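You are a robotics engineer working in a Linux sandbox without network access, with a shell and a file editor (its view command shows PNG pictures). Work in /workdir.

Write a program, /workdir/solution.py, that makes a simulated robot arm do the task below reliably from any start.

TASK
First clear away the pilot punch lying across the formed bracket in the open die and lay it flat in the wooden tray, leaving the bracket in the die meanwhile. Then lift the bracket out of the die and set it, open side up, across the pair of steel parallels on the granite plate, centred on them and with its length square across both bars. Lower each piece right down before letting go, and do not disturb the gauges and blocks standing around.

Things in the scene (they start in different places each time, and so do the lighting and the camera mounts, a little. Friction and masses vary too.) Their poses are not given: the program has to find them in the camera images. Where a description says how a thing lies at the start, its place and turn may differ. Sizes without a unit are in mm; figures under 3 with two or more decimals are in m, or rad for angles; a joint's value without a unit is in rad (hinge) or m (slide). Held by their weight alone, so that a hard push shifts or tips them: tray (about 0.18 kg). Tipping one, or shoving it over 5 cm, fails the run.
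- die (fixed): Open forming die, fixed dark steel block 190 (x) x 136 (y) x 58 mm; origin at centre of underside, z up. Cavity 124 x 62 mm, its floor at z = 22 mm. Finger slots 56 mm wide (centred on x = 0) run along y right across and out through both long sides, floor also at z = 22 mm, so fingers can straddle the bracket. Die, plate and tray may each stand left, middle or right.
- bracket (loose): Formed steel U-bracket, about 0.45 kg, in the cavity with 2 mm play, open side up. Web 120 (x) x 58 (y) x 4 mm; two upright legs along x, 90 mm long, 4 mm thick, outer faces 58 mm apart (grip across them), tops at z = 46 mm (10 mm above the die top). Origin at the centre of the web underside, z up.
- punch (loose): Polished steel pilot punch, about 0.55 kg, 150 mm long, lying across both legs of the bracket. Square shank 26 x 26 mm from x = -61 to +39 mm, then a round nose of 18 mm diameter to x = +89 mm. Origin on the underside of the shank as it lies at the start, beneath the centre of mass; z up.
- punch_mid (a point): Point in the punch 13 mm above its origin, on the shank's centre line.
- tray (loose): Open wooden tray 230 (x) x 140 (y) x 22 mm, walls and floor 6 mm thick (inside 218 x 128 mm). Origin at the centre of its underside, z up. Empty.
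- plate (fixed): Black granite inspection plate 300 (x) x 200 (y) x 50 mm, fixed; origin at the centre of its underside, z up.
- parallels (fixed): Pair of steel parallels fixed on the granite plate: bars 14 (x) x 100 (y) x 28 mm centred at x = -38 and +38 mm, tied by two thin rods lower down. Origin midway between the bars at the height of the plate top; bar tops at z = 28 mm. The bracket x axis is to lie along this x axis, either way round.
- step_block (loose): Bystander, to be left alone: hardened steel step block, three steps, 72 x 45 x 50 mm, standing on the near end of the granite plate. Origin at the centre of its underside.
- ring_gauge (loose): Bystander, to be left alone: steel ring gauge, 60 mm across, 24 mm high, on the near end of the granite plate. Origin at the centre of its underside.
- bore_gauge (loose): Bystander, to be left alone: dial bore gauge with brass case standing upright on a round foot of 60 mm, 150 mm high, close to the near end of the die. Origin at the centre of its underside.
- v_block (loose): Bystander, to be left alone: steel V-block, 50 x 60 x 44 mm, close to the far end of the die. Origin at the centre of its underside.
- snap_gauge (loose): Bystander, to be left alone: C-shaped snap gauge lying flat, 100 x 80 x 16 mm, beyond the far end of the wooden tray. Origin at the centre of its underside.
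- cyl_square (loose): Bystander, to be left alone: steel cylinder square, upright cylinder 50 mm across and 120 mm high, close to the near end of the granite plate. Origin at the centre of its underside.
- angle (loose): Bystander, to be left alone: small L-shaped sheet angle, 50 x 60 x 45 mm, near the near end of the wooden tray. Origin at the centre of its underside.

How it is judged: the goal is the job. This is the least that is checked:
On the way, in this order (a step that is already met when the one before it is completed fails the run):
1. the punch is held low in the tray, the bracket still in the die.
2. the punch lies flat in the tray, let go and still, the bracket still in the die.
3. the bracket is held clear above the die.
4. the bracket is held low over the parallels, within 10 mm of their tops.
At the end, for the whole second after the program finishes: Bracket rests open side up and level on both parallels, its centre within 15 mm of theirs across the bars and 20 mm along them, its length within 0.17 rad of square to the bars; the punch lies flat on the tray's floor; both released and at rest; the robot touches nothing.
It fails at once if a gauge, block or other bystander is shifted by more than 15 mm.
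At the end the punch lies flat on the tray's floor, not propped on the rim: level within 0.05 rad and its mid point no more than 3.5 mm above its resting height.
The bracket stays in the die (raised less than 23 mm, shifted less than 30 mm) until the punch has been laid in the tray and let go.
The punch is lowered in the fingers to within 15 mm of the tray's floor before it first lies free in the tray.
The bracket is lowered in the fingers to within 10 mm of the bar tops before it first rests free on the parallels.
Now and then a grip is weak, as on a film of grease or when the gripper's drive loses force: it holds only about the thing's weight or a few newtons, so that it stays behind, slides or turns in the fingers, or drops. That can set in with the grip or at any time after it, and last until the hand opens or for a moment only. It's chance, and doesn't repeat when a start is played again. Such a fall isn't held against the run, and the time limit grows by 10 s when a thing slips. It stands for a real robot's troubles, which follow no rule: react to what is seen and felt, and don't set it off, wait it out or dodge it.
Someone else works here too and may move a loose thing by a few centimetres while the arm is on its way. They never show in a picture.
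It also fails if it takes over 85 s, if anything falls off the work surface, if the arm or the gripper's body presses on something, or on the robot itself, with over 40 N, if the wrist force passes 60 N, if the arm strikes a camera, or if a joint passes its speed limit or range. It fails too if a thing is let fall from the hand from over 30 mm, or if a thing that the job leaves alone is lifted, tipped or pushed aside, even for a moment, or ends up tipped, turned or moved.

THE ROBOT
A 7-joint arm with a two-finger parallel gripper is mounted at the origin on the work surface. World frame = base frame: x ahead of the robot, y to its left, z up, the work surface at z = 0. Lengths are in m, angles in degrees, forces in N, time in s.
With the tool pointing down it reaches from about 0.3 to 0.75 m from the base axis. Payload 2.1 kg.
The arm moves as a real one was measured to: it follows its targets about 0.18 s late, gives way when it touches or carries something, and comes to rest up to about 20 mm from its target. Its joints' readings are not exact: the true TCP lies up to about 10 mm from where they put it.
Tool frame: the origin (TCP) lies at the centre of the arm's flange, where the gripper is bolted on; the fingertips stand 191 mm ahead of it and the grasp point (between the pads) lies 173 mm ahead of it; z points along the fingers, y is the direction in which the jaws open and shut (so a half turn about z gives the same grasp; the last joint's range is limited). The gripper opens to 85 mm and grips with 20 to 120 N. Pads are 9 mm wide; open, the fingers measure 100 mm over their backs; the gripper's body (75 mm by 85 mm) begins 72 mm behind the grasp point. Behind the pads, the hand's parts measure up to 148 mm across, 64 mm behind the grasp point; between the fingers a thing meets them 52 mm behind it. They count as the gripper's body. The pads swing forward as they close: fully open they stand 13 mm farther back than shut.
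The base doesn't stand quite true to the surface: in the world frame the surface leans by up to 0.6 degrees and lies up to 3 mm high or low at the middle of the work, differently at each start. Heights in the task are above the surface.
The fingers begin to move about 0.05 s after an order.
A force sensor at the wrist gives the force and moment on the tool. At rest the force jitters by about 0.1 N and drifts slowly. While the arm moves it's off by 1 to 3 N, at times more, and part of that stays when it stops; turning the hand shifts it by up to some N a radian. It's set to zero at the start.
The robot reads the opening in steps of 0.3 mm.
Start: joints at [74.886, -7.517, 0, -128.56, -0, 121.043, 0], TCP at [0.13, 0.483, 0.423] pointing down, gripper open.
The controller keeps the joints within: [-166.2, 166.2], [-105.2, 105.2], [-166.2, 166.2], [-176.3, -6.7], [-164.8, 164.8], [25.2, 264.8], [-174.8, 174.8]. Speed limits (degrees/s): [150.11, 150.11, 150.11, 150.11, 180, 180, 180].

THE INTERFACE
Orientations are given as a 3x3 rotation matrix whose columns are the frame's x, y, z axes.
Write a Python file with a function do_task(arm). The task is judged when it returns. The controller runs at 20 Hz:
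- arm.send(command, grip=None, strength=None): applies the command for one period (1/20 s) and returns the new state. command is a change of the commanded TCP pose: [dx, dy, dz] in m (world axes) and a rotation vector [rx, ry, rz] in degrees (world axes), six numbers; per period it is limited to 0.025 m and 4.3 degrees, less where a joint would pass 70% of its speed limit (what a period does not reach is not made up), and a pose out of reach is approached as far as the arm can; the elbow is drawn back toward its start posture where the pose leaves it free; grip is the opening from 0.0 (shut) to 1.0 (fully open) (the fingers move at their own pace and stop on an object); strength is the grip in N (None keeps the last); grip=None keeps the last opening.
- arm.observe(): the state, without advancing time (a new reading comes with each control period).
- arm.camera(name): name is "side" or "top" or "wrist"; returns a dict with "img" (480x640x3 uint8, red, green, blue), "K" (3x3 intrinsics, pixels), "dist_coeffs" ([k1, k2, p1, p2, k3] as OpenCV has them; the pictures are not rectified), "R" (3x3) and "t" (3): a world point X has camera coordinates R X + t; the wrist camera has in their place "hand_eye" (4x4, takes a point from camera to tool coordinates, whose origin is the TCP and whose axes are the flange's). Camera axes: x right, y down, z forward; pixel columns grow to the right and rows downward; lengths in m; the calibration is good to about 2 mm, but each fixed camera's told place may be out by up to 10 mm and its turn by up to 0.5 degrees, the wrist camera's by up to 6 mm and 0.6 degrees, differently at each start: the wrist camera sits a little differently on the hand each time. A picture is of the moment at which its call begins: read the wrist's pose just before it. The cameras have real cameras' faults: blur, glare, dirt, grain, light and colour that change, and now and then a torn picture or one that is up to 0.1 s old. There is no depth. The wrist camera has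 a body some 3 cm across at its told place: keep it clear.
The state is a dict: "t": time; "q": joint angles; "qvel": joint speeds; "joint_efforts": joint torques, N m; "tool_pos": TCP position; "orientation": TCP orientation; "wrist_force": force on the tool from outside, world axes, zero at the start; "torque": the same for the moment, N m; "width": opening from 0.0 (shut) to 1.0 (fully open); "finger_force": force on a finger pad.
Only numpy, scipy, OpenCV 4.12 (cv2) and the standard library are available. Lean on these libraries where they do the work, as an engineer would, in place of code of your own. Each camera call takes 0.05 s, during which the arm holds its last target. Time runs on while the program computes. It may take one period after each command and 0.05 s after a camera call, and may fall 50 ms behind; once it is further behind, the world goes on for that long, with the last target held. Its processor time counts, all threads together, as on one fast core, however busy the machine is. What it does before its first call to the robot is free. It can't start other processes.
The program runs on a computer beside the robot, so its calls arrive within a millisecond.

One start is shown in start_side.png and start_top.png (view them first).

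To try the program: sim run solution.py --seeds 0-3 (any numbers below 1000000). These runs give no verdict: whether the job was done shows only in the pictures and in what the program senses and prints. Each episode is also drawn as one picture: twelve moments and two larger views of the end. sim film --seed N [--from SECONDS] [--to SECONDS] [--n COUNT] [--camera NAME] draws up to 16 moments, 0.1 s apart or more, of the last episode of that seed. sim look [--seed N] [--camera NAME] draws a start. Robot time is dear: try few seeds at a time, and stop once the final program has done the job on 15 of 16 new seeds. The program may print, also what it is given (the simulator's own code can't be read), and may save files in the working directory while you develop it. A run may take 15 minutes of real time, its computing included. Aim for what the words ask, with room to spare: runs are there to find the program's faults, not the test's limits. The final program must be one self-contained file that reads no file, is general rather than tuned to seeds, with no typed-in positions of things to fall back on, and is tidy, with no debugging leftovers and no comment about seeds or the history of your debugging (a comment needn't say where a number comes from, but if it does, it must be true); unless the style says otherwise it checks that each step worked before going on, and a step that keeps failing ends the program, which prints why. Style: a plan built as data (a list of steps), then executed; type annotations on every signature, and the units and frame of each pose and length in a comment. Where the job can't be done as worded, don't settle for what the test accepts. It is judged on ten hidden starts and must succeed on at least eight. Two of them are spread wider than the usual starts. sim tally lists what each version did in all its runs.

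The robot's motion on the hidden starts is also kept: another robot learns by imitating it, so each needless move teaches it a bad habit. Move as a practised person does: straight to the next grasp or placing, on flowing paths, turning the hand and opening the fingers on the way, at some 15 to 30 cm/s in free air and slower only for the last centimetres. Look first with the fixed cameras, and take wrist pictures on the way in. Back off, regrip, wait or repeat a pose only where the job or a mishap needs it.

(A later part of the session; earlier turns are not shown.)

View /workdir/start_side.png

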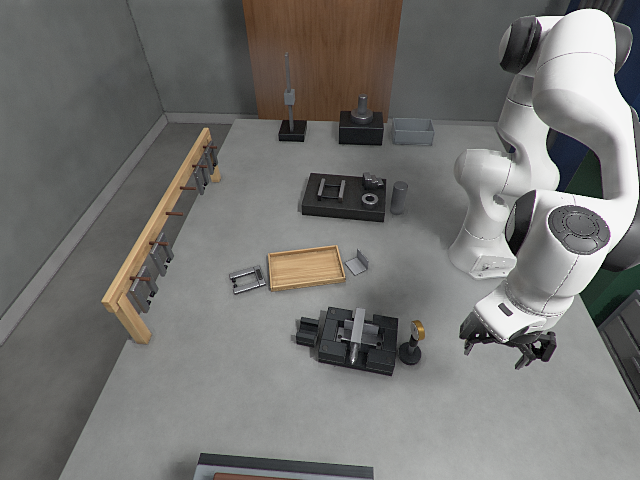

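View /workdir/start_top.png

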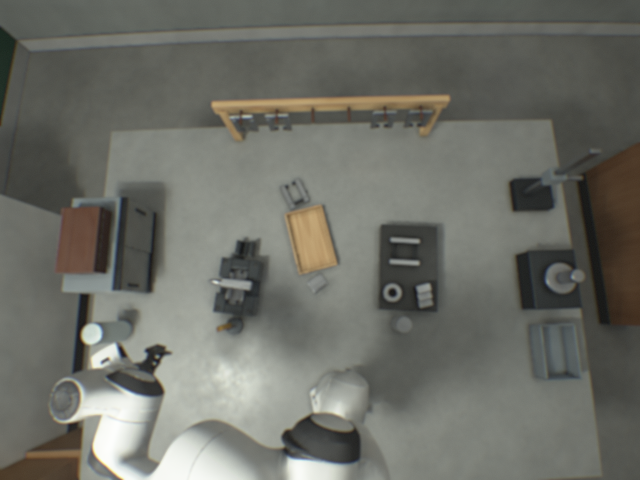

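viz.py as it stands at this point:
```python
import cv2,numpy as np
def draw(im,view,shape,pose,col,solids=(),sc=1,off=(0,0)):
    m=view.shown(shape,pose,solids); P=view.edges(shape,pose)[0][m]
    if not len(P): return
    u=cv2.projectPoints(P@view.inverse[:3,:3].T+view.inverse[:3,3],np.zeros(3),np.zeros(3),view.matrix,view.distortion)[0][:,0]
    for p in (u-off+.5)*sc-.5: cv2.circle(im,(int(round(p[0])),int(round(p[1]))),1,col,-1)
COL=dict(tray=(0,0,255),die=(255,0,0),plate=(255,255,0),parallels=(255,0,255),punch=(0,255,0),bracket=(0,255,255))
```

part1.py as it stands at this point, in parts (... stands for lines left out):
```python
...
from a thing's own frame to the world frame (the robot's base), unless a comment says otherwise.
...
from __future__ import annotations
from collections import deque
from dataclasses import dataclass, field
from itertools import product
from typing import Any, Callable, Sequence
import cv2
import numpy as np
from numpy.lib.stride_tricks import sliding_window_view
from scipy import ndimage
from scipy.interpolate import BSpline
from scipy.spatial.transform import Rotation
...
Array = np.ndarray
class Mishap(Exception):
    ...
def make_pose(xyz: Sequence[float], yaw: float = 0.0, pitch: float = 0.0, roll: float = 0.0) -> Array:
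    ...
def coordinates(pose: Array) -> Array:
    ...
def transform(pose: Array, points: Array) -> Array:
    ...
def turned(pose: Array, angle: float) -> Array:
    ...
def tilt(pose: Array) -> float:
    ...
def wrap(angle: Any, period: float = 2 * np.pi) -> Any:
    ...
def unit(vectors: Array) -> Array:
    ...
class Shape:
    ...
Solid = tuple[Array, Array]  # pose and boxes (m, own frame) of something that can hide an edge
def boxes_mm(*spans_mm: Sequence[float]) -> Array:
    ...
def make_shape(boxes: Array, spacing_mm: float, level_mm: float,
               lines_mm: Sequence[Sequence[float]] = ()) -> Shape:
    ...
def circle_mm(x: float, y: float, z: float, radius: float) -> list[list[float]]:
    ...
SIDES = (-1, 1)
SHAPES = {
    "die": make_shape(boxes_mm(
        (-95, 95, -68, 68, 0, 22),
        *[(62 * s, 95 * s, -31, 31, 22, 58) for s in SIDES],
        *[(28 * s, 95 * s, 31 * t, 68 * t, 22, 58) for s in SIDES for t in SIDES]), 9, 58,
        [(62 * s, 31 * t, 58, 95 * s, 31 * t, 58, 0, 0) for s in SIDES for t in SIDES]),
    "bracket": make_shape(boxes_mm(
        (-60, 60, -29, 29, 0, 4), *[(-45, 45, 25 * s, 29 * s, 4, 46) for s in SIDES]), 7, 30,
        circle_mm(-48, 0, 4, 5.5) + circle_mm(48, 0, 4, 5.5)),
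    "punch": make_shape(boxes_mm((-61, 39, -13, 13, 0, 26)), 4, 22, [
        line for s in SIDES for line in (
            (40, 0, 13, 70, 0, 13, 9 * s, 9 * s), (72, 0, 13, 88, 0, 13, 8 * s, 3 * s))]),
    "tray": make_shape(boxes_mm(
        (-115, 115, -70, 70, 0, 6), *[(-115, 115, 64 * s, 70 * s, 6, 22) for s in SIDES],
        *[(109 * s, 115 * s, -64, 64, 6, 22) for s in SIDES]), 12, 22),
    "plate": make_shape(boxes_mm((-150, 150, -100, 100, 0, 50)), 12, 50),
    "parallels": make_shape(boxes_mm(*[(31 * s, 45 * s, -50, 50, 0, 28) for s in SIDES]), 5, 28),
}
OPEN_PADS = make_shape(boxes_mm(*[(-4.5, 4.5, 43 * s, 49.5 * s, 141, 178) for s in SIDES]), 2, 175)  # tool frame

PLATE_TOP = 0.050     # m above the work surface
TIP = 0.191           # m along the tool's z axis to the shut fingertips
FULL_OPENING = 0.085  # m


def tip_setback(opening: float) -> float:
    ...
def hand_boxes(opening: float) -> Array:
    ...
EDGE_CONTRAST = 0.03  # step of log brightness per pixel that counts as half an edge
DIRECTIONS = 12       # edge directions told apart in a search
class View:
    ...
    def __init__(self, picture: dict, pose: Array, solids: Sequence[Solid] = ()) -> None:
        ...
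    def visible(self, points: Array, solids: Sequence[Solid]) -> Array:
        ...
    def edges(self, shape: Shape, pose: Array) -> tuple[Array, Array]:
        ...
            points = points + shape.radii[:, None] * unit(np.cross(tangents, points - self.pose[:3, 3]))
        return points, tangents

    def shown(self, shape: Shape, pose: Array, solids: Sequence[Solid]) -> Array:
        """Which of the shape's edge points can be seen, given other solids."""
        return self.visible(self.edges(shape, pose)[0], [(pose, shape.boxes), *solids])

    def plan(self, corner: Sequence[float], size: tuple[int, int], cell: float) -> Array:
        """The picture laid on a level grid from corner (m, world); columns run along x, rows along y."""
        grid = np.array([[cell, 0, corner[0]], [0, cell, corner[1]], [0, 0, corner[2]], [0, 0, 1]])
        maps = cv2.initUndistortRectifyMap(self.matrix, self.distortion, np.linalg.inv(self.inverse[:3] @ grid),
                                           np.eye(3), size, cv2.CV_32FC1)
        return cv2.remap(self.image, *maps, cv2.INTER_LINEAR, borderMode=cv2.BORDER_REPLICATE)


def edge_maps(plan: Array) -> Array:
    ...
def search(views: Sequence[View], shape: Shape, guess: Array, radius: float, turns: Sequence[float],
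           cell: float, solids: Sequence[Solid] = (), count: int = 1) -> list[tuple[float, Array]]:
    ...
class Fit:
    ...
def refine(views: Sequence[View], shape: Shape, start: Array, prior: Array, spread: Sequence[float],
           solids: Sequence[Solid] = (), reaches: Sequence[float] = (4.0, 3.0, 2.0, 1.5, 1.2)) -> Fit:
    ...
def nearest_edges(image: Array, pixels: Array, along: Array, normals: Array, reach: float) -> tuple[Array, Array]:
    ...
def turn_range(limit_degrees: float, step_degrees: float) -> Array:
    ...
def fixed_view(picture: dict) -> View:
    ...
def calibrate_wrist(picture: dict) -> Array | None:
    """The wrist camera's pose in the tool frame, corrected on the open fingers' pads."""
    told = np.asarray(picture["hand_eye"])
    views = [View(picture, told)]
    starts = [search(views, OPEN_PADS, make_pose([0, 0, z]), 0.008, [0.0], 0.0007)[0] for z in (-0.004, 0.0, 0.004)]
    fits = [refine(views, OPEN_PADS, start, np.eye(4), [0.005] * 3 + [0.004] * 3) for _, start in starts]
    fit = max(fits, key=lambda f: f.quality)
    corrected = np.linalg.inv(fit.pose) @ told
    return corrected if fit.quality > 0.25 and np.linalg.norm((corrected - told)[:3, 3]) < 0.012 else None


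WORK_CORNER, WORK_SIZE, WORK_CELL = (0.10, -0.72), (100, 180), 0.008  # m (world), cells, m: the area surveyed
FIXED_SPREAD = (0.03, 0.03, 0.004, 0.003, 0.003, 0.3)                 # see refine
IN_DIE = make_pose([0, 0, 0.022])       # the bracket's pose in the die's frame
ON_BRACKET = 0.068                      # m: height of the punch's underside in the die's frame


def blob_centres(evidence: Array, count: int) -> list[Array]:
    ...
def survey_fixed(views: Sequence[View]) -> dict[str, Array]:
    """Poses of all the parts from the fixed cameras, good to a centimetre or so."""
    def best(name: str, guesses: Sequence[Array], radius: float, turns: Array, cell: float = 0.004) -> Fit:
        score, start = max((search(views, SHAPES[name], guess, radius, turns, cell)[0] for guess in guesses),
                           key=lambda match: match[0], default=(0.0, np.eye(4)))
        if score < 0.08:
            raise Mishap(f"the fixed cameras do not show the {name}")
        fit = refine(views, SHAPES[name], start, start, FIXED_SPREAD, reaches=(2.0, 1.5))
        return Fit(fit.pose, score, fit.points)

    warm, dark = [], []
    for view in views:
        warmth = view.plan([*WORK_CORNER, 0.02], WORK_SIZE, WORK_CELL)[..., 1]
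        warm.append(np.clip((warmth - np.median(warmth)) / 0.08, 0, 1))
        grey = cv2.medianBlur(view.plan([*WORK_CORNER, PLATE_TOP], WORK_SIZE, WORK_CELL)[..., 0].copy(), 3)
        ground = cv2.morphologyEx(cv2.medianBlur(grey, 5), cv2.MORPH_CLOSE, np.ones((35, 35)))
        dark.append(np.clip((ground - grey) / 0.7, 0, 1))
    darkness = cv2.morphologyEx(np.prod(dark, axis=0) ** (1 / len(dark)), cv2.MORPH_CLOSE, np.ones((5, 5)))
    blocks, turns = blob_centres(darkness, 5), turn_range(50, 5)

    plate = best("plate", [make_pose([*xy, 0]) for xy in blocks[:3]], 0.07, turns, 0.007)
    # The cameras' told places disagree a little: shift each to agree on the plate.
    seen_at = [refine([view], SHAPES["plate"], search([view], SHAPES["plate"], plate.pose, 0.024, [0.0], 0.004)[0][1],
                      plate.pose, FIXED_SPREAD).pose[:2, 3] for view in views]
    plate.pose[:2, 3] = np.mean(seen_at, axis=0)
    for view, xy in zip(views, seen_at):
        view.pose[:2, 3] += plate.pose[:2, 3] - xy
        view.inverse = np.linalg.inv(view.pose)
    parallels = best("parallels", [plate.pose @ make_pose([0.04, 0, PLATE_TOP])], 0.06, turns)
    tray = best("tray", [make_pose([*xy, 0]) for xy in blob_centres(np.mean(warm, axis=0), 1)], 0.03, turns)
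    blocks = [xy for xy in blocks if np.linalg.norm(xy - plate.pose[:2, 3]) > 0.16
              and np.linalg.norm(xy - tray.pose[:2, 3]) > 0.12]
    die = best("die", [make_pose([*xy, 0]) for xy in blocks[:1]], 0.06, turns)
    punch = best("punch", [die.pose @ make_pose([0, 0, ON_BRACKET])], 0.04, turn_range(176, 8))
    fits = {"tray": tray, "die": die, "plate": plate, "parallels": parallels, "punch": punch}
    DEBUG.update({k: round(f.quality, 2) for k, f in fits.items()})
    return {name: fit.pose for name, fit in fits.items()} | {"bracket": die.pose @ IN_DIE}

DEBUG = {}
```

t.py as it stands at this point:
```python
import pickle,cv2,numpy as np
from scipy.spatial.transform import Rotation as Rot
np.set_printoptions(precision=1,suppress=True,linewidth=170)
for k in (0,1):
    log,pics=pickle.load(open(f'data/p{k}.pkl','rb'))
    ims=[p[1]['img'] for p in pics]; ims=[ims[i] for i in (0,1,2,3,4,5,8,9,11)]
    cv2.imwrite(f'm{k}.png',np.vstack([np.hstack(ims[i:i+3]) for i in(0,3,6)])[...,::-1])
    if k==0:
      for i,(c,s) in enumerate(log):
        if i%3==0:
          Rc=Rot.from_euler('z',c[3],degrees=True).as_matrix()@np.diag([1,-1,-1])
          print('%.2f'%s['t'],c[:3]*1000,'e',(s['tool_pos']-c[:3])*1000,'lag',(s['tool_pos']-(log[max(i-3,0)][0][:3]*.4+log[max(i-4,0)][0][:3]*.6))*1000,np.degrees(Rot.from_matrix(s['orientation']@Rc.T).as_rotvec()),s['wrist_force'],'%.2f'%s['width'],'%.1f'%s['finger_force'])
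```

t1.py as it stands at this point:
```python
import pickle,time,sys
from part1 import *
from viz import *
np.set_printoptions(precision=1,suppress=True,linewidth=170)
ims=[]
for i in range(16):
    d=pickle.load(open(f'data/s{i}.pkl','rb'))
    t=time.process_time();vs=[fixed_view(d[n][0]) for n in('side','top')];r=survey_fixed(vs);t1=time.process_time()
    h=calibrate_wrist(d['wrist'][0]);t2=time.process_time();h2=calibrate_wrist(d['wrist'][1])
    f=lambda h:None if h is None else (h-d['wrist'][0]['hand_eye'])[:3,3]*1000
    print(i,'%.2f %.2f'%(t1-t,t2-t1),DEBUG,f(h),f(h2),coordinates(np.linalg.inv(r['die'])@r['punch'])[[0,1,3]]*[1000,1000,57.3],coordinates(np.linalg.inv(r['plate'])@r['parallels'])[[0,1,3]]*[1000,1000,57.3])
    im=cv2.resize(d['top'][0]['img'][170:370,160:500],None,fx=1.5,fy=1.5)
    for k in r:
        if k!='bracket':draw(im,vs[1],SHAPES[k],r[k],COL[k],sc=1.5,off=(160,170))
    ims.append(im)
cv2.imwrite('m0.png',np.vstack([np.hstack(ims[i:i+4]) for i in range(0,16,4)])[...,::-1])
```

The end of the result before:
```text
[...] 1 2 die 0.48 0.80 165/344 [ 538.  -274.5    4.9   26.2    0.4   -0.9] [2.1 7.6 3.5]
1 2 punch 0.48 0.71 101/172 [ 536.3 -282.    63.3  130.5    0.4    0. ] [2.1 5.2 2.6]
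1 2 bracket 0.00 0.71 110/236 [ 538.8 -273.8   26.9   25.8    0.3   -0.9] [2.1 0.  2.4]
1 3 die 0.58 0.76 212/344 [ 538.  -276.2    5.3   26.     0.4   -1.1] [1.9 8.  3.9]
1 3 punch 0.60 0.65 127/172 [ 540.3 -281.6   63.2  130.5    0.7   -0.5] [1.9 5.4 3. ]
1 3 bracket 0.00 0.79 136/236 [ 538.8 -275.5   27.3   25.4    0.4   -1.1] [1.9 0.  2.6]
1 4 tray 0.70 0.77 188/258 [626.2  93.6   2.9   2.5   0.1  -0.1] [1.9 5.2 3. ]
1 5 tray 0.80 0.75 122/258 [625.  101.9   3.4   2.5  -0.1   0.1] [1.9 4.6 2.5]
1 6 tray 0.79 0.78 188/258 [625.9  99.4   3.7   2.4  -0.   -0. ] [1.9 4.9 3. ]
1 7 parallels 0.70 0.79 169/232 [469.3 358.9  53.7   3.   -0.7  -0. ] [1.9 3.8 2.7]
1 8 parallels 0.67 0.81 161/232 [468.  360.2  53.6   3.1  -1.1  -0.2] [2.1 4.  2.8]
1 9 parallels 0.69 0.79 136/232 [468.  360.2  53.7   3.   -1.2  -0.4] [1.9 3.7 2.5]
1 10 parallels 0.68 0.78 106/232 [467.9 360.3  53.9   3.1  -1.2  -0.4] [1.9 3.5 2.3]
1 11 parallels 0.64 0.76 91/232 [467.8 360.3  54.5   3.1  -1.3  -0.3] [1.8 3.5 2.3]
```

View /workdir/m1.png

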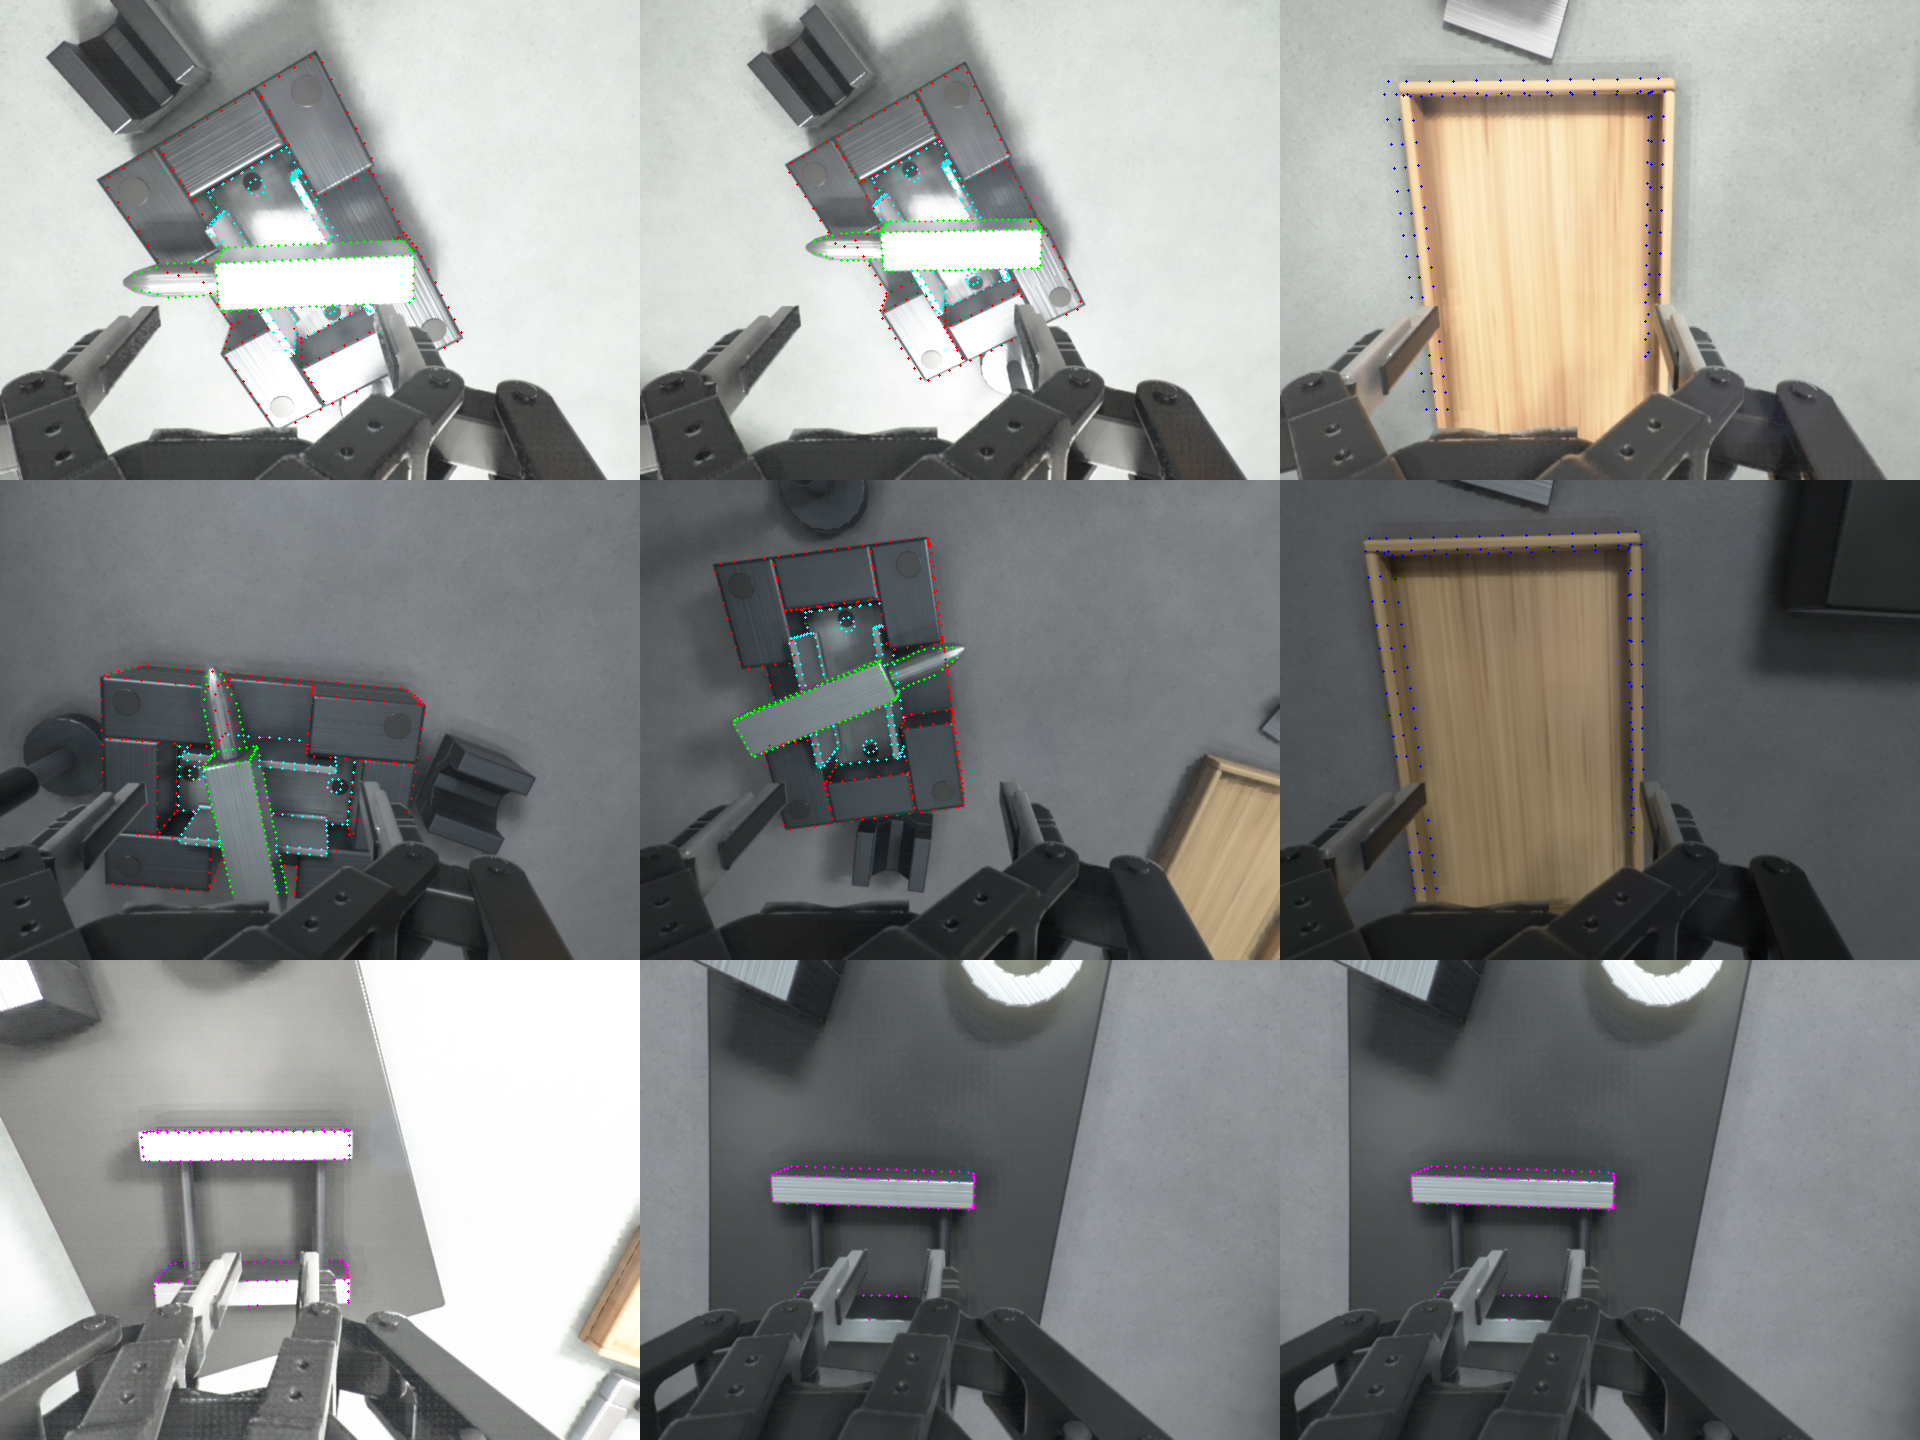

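```bash
cd /workdir; python3 - <<'E'
s=open('part1.py').read()
a=s.index("OPEN_PADS ="); b=s.index("\n",a)
s=s[:a]+'''# The outline of the open fingers' pads as the wrist camera sees it; tool frame.
OPEN_PADS = make_shape(boxes_mm(), 1, 175, [line for s in SIDES for line in (
    (-3.5, 43 * s, 178, 3.5, 43 * s, 178, 0, 0), (4.5, 43 * s, 155, 4.5, 43 * s, 176, 0, 0),
    (-4.5, 44 * s, 177.5, -4.5, 49 * s, 177.5, 0, 0))])'''+s[b:]
s=s.replace('''    die = best("die", [make_pose([*xy, 0]) for xy in blocks[:1]], 0.06, turns)
''','''    # Neighbours' edges can pass for the die's, but only the die is dark at all four corners.
    def corner_darkness(pose: Array) -> float:
        corners = transform(pose, np.array([[0.082 * s, 0.055 * t, 0] for s in SIDES for t in SIDES]))
        cells = (corners[:, :2] - WORK_CORNER) / WORK_CELL
        return float(ndimage.map_coordinates(darkness, cells.T[::-1], order=1).mean())

    matches = [match for xy in blocks[:1] for match in search(views, SHAPES["die"], make_pose([*xy, 0]), 0.06, turns, 0.004, count=8)]
    matches.sort(key=lambda match: -match[0] - 0.3 * corner_darkness(match[1]))
    DEBUG['c']=[(round(m[0],2),round(corner_darkness(m[1]),2)) for m in matches[:3]]
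    die = best("die", [pose for _, pose in matches[:1]], 0.004, turn_range(2, 2))
''')
open('part1.py','w').write(s)
E
OMP_NUM_THREADS=1 python3 t1.py | sed "s/'tray.*'punch'//"; cat > t3.py <<'E'
import pickle
from part1 import *
from viz import *
np.set_printoptions(precision=1,suppress=True,linewidth=170)
for k in (0,1):
    log,pics=pickle.load(open(f'data/p{k}.pkl','rb'))
    print([None if (h:=calibrate_wrist(p)) is None else ((h-p['hand_eye'])[:3,3]*1000).round(1).tolist() for s,p in pics[:9]])
ims=[]
for i in range(16):
    p=pickle.load(open(f'data/s{i}.pkl','rb'))['wrist'][0];v=View(p,calibrate_wrist(p))
    for x0 in(100,345):
        im=cv2.resize(p['img'][275:365,x0:x0+80],None,fx=3,fy=3,interpolation=cv2.INTER_CUBIC);draw(im,v,OPEN_PADS,np.eye(4),(255,0,0),sc=3,off=(x0,275));ims.append(im)
cv2.imwrite('m1.png',np.vstack([np.hstack(ims[i:i+8]) for i in range(0,32,8)])[...,::-1])
E
python3 t3.py
```

View /workdir/m1.png

```text
0 0.12 0.01 {'c': [(0.2, 0.72), (0.14, 0.68), (0.13, 0.57)], : 0.33} [-2.6  2.4  1.2] [-2.6  2.4  1.2] [-5.7 -1.6 58.2] [ 57.3   8.7 -13.4]
1 0.12 0.01 {'c': [(0.29, 0.8), (0.16, 0.71), (0.16, 0.7)], : 0.4} [-2.  -3.4 -0. ] [-2.  -3.4 -0. ] [ -4.   -7.  104.4] [63.6  5.6  7.1]
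2 0.12 0.01 {'c': [(0.29, 0.87), (0.15, 0.74), (0.15, 0.75)], : 0.41} [-3.7  1.6 -1.8] [-3.7  1.6 -1.8] [ 9.4 -0.  80.8] [ 45.4 -21.7   9.2]
3 0.12 0.01 {'c': [(0.28, 0.92), (0.14, 0.83), (0.14, 0.76)], : 0.38} [1.  1.  2.9] [1.  1.  2.9] [ 8.7  2.  61.4] [56.8 -6.5  6.8]
4 0.12 0.01 {'c': [(0.25, 0.59), (0.14, 0.46), (0.13, 0.47)], : 0.37} [ 5.   1.9 -2.9] [ 5.   1.9 -2.9] [  0.8  12.7 -89.4] [40.6 11.9  0. ]
5 0.13 0.01 {'c': [(0.21, 0.96), (0.15, 0.78), (0.14, 0.81)], : 0.46} [ 1.4  0.8 -5.2] [ 1.4  0.8 -5.2] [ 18.5  -4.7 102.2] [46.2 -5.3 19.8]
6 0.12 0.01 {'c': [(0.2, 0.74), (0.14, 0.86), (0.15, 0.73)], : 0.35} [0.3 2.4 3.5] [0.3 2.4 3.5] [-44.9   8.1  78. ] [54.5 -7.6 18.1]
7 0.13 0.01 {'c': [(0.34, 0.96), (0.14, 0.74), (0.14, 0.69)], : 0.44} [-0.1 -0.8  0.4] [-0.1 -0.8  0.4] [12.4  1.1 72.6] [ 55.2  -3.3 -19.1]
8 0.12 0.01 {'c': [(0.28, 0.89), (0.18, 0.75), (0.13, 0.87)], : 0.41} [-0.8 -1.5  0.6] [-0.8 -1.5  0.6] [  3.6  -3.  114.8] [ 51.4   7.9 -15.9]
9 0.12 0.01 {'c': [(0.24, 0.67), (0.15, 0.46), (0.11, 0.5)], : 0.25} [0.7 2.9 0.7] [0.7 2.9 0.8] [-7.9  3.6 96.8] [50.   6.3 13.8]
10 0.13 0.01 {'c': [(0.28, 0.79), (0.14, 0.65), (0.12, 0.72)], : 0.42} [-2.9 -3.1 -3.6] [-2.9 -3.1 -3.6] [11.4 -8.3 78.3] [ 57.2 -21.4  17.3]
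11 0.13 0.01 {'c': [(0.28, 0.79), (0.18, 0.59), (0.13, 0.67)], : 0.33} [2.3 0.1 3. ] [2.3 0.1 3. ] [30.9 -7.4 95.8] [48.4 14.4 15.5]
12 0.13 0.01 {'c': [(0.29, 0.82), (0.17, 0.77), (0.15, 0.71)], : 0.44} [-3.6  2.2 -2.8] [-3.6  2.2 -2.7] [  1.4   2.  118.6] [ 43.7  -3.3 -20.1]
13 0.11 0.01 {'c': [(0.2, 0.68), (0.15, 0.58), (0.13, 0.59)], : 0.39} [0.4 3.7 1.7] [0.4 3.7 1.7] [-16.5   4.   74.5] [ 44.5 -17.   10.8]
14 0.12 0.01 {'c': [(0.29, 0.78), (0.17, 0.81), (0.15, 0.83)], : 0.39} [-1.7  2.   0.9] [-1.7  2.   0.9] [ 19.2  -4.5 112.5] [63.2 14.5  9.8]
15 0.12 0.01 {'c': [(0.28, 0.59), (0.17, 0.6), (0.13, 0.52)], : 0.36} [ 2.7 -3.3  6.2] [ 2.7 -3.3  6.2] [-5.7 -1.6 79.1] [ 60.2 -13.4 -19.5]
[[-2.4, 2.5, 1.4], [-2.5, 2.5, 1.4], [-2.8, 2.5, 1.6], [-2.4, 2.6, 1.5], [-2.7, 2.5, 1.3], [7.0, 3.1, 7.2], [-2.8, 2.5, 1.2], [-2.3, 2.5, 1.9], [-3.6, 2.5, -0.9]]
[[-0.3, -1.9, 3.7], [-0.0, -2.0, 4.0], [-1.2, -1.7, 1.8], [-1.7, -3.4, 0.6], [-2.0, -3.3, 0.4], [-2.0, -3.4, -0.1], [-0.5, -1.9, 3.3], [0.5, -0.8, 6.0], [-2.5, -3.2, -1.2]]
```

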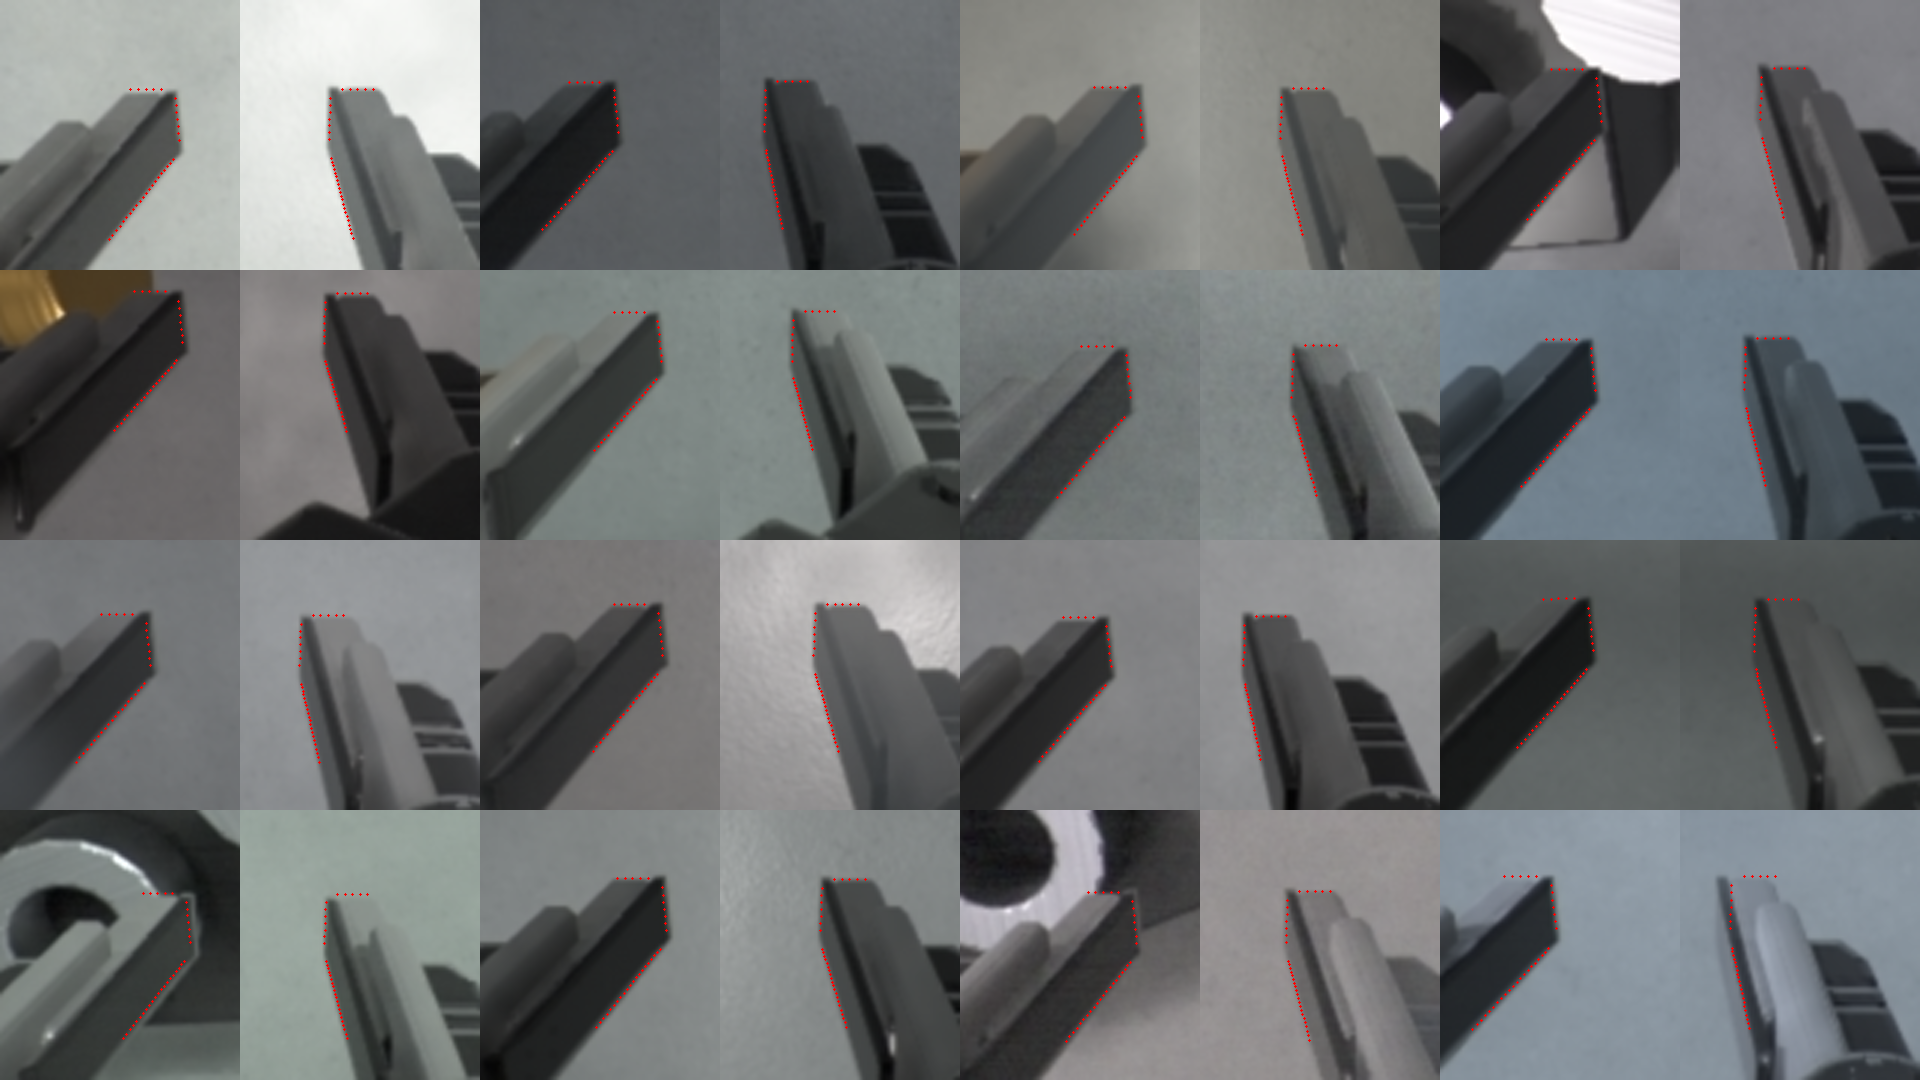

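```bash
cd /workdir; cat > t4.py <<'E'
import pickle
from part1 import *
from viz import *
ims=[]
for i in (6,11,5):
  d=pickle.load(open(f'data/s{i}.pkl','rb'));vs=[fixed_view(d[n][0]) for n in('side','top')];r=survey_fixed(vs)
  for n,v in zip(('side','top'),vs):
    p=v.matrix@transform(v.inverse,r['die'][:3,3]+[0,0,.05]);p=(p[:2]/p[2]).astype(int)-70
    im=cv2.resize(d[n][0]['img'][p[1]:p[1]+140,p[0]:p[0]+140],None,fx=4,fy=4,interpolation=cv2.INTER_CUBIC)
    im=cv2.convertScaleAbs(im,alpha=1.6)
    for k in('die','punch'):draw(im,v,SHAPES[k],r[k],COL[k],sc=4,off=p)
    ims.append(im)
cv2.imwrite('m1.png',np.vstack([np.hstack(ims[0::2]),np.hstack(ims[1::2])])[...,::-1])
E
python3 t4.py
```

View /workdir/m1.png

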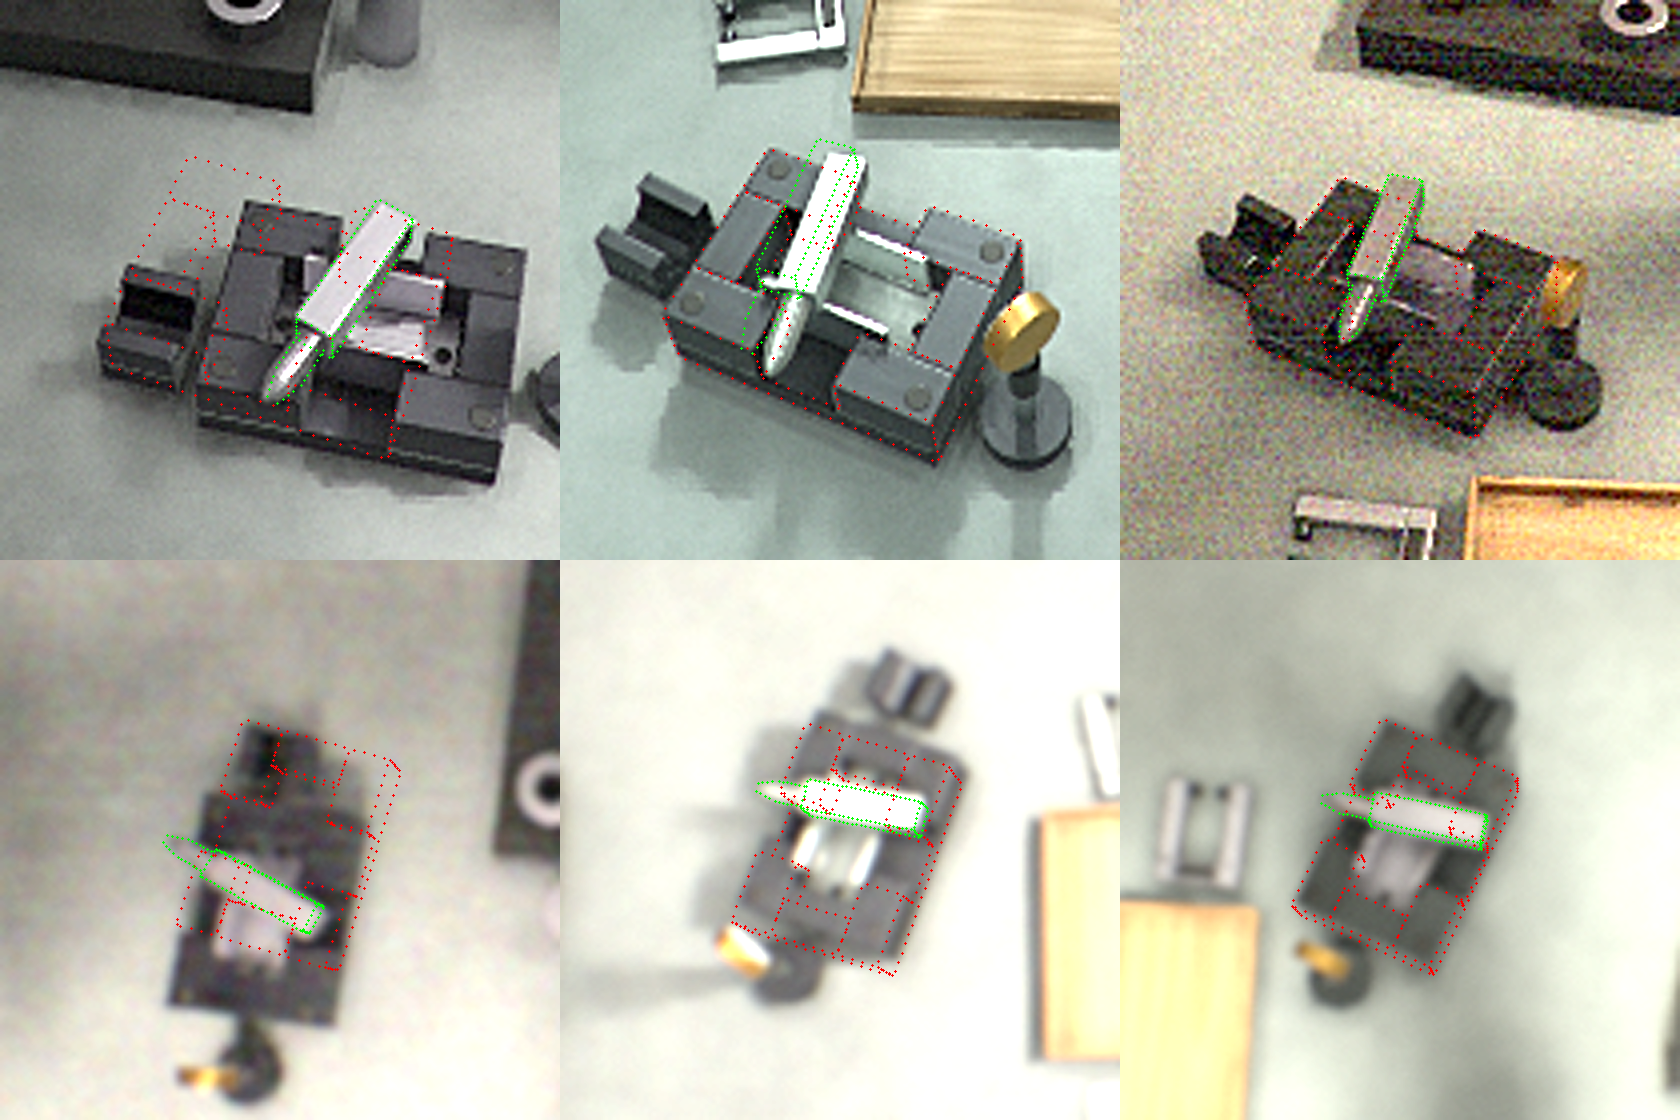

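```bash
cd /workdir; python3 - <<'E'
s=open('part1.py').read()
a=s.index("    # Neighbours' edges can pass"); b=s.index("    punch = best(")
s=s[:a]+'''    die = best("die", [make_pose([*xy, 0]) for xy in blocks[:2]], 0.11, turns)
'''+s[b:]
a=s.index("    starts = [search(views, OPEN_PADS"); b=s.index("WORK_CORNER, WORK_SIZE")
s=s[:a]+'''
    def merit(fit: Fit) -> float:
        """The fit's quality, counting only if the gap is brighter than the pads along its border."""
        border = OPEN_PADS.points[OPEN_PADS.points[:, 0] > -0.004]
        gap, pad = (views[0].brightness(transform(fit.pose, border * [1, scale, 1])) for scale in (0.985, 1.015))
        return fit.quality * float(np.mean(gap > pad + EDGE_CONTRAST))

    starts = [start for z in (-0.005, -0.0025, 0.0, 0.0025, 0.005)
              for _, start in search(views, OPEN_PADS, make_pose([0, 0, z]), 0.008, [0.0], 0.0005, count=2)]
    fit = max((refine(views, OPEN_PADS, start, np.eye(4), [0.005] * 3 + [0.004] * 3, reaches=(2.0, 1.5, 1.2))
               for start in starts), key=merit)
    corrected = np.linalg.inv(fit.pose) @ told
    DEBUG['merit'] = round(merit(fit), 2)
    return corrected if merit(fit) > 0.45 and np.linalg.norm((corrected - told)[:3, 3]) < 0.009 else None


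'''+s[b:]
s=s.replace('''    def plan(self,''','''    def brightness(self, points: Array) -> Array:
        """Log brightness of the picture at points (m, world frame)."""
        pixels = cv2.projectPoints(transform(self.inverse, points), np.zeros(3), np.zeros(3),
                                   self.matrix, self.distortion)[0]
        return cv2.remap(self.image, pixels.astype(np.float32), None, cv2.INTER_LINEAR)[:, 0, 0]

    def plan(self,''')
open('part1.py','w').write(s)
E
OMP_NUM_THREADS=1 python3 t1.py | sed "s/'tray.*'die'//;s/'plate.*'punch'//"; python3 t3.py
```

```text
0 0.14 0.02 {: 0.29, : 0.3, 'merit': 0.96} [-2.6  2.4  1.2] [-2.6  2.4  1.2] [-2.4  0.5 61.3] [ 57.3   8.7 -13.4]
1 0.13 0.02 {: 0.29, : 0.41, 'merit': 0.97} [-2.  -3.4 -0. ] [-2.  -3.4 -0. ] [ -4.6 -10.5 104.3] [63.6  5.6  7.1]
2 0.13 0.02 {: 0.29, : 0.41, 'merit': 0.93} [-3.7  1.6 -1.8] [-3.7  1.6 -1.8] [ 9.4 -0.  80.8] [ 45.4 -21.7   9.2]
3 0.13 0.02 {: 0.28, : 0.38, 'merit': 0.95} [1.  1.  2.8] [1.  1.  2.8] [ 8.7  2.  61.4] [56.8 -6.5  6.8]
4 0.13 0.02 {: 0.29, : 0.37, 'merit': 0.93} [ 5.   1.9 -2.9] [ 5.   1.9 -2.9] [ 1.5 16.3 88.4] [40.6 11.9  0. ]
5 0.13 0.02 {: 0.21, : 0.45, 'merit': 0.89} [ 1.4  0.8 -5.2] [ 1.4  0.8 -5.2] [ 18.7  -4.2 103. ] [46.2 -5.3 19.8]
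6 0.13 0.02 {: 0.29, : 0.43, 'merit': 0.93} [0.3 2.4 3.5] [0.3 2.4 3.5] [11.9 -2.  71. ] [54.5 -7.6 18.1]
7 0.13 0.02 {: 0.34, : 0.43, 'merit': 0.96} [-0.1 -0.8  0.4] [-0.1 -0.8  0.4] [13.3  1.3 72.8] [ 55.2  -3.3 -19.1]
8 0.13 0.02 {: 0.28, : 0.41, 'merit': 0.91} [-0.8 -1.5  0.5] [-0.8 -1.5  0.5] [  3.2   0.4 114.9] [ 51.4   7.9 -15.9]
9 0.13 0.02 {: 0.29, : 0.25, 'merit': 0.95} [0.7 2.9 0.7] [0.7 2.9 0.7] [  0.8   4.2 104.5] [50.   6.3 13.8]
10 0.13 0.02 {: 0.28, : 0.41, 'merit': 0.97} [-2.9 -3.1 -3.6] [-2.9 -3.1 -3.6] [11.1 -7.1 78.8] [ 57.2 -21.4  17.3]
11 0.11 0.02 {: 0.28, : 0.33, 'merit': 0.88} [2.3 0.1 2.8] [2.3 0.1 2.8] [30.9 -7.6 95.4] [48.4 14.4 15.5]
12 0.13 0.02 {: 0.29, : 0.42, 'merit': 0.9} [-3.6  2.2 -2.7] [-3.6  2.2 -2.6] [  1.2   1.9 118.2] [ 43.7  -3.3 -20.1]
13 0.10 0.02 {: 0.33, : 0.42, 'merit': 0.97} [0.4 3.7 1.7] [0.4 3.7 1.7] [-15.1   5.4  76.8] [ 44.5 -17.   10.8]
14 0.13 0.02 {: 0.29, : 0.39, 'merit': 0.94} [-1.7  2.   0.9] [-1.7  2.   0.9] [ 19.4  -4.5 112.9] [63.2 14.5  9.8]
15 0.13 0.02 {: 0.28, : 0.34, 'merit': 0.81} [ 1.1 -4.8  2.9] [ 1.1 -4.8  2.9] [-5.5 -2.2 78.3] [ 60.2 -13.4 -19.5]
[[-2.4, 2.5, 1.8], [-2.5, 2.5, 1.3], [-0.5, 4.4, 6.4], [-2.4, 2.6, 1.7], [-2.7, 2.5, 1.3], [-0.5, 4.2, 6.0], [-2.8, 2.5, 1.2], [-2.3, 2.5, 1.9], [-2.4, 2.2, 1.5]]
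[[-0.3, -1.9, 3.6], [-0.0, -2.0, 4.0], [0.0, -2.0, 4.1], [-1.7, -3.4, 0.6], [-2.0, -3.3, 0.4], [-2.0, -3.4, -0.1], [-2.0, -3.3, 0.4], [-2.0, -3.4, 0.0], [-1.7, -3.4, -0.5]]
```

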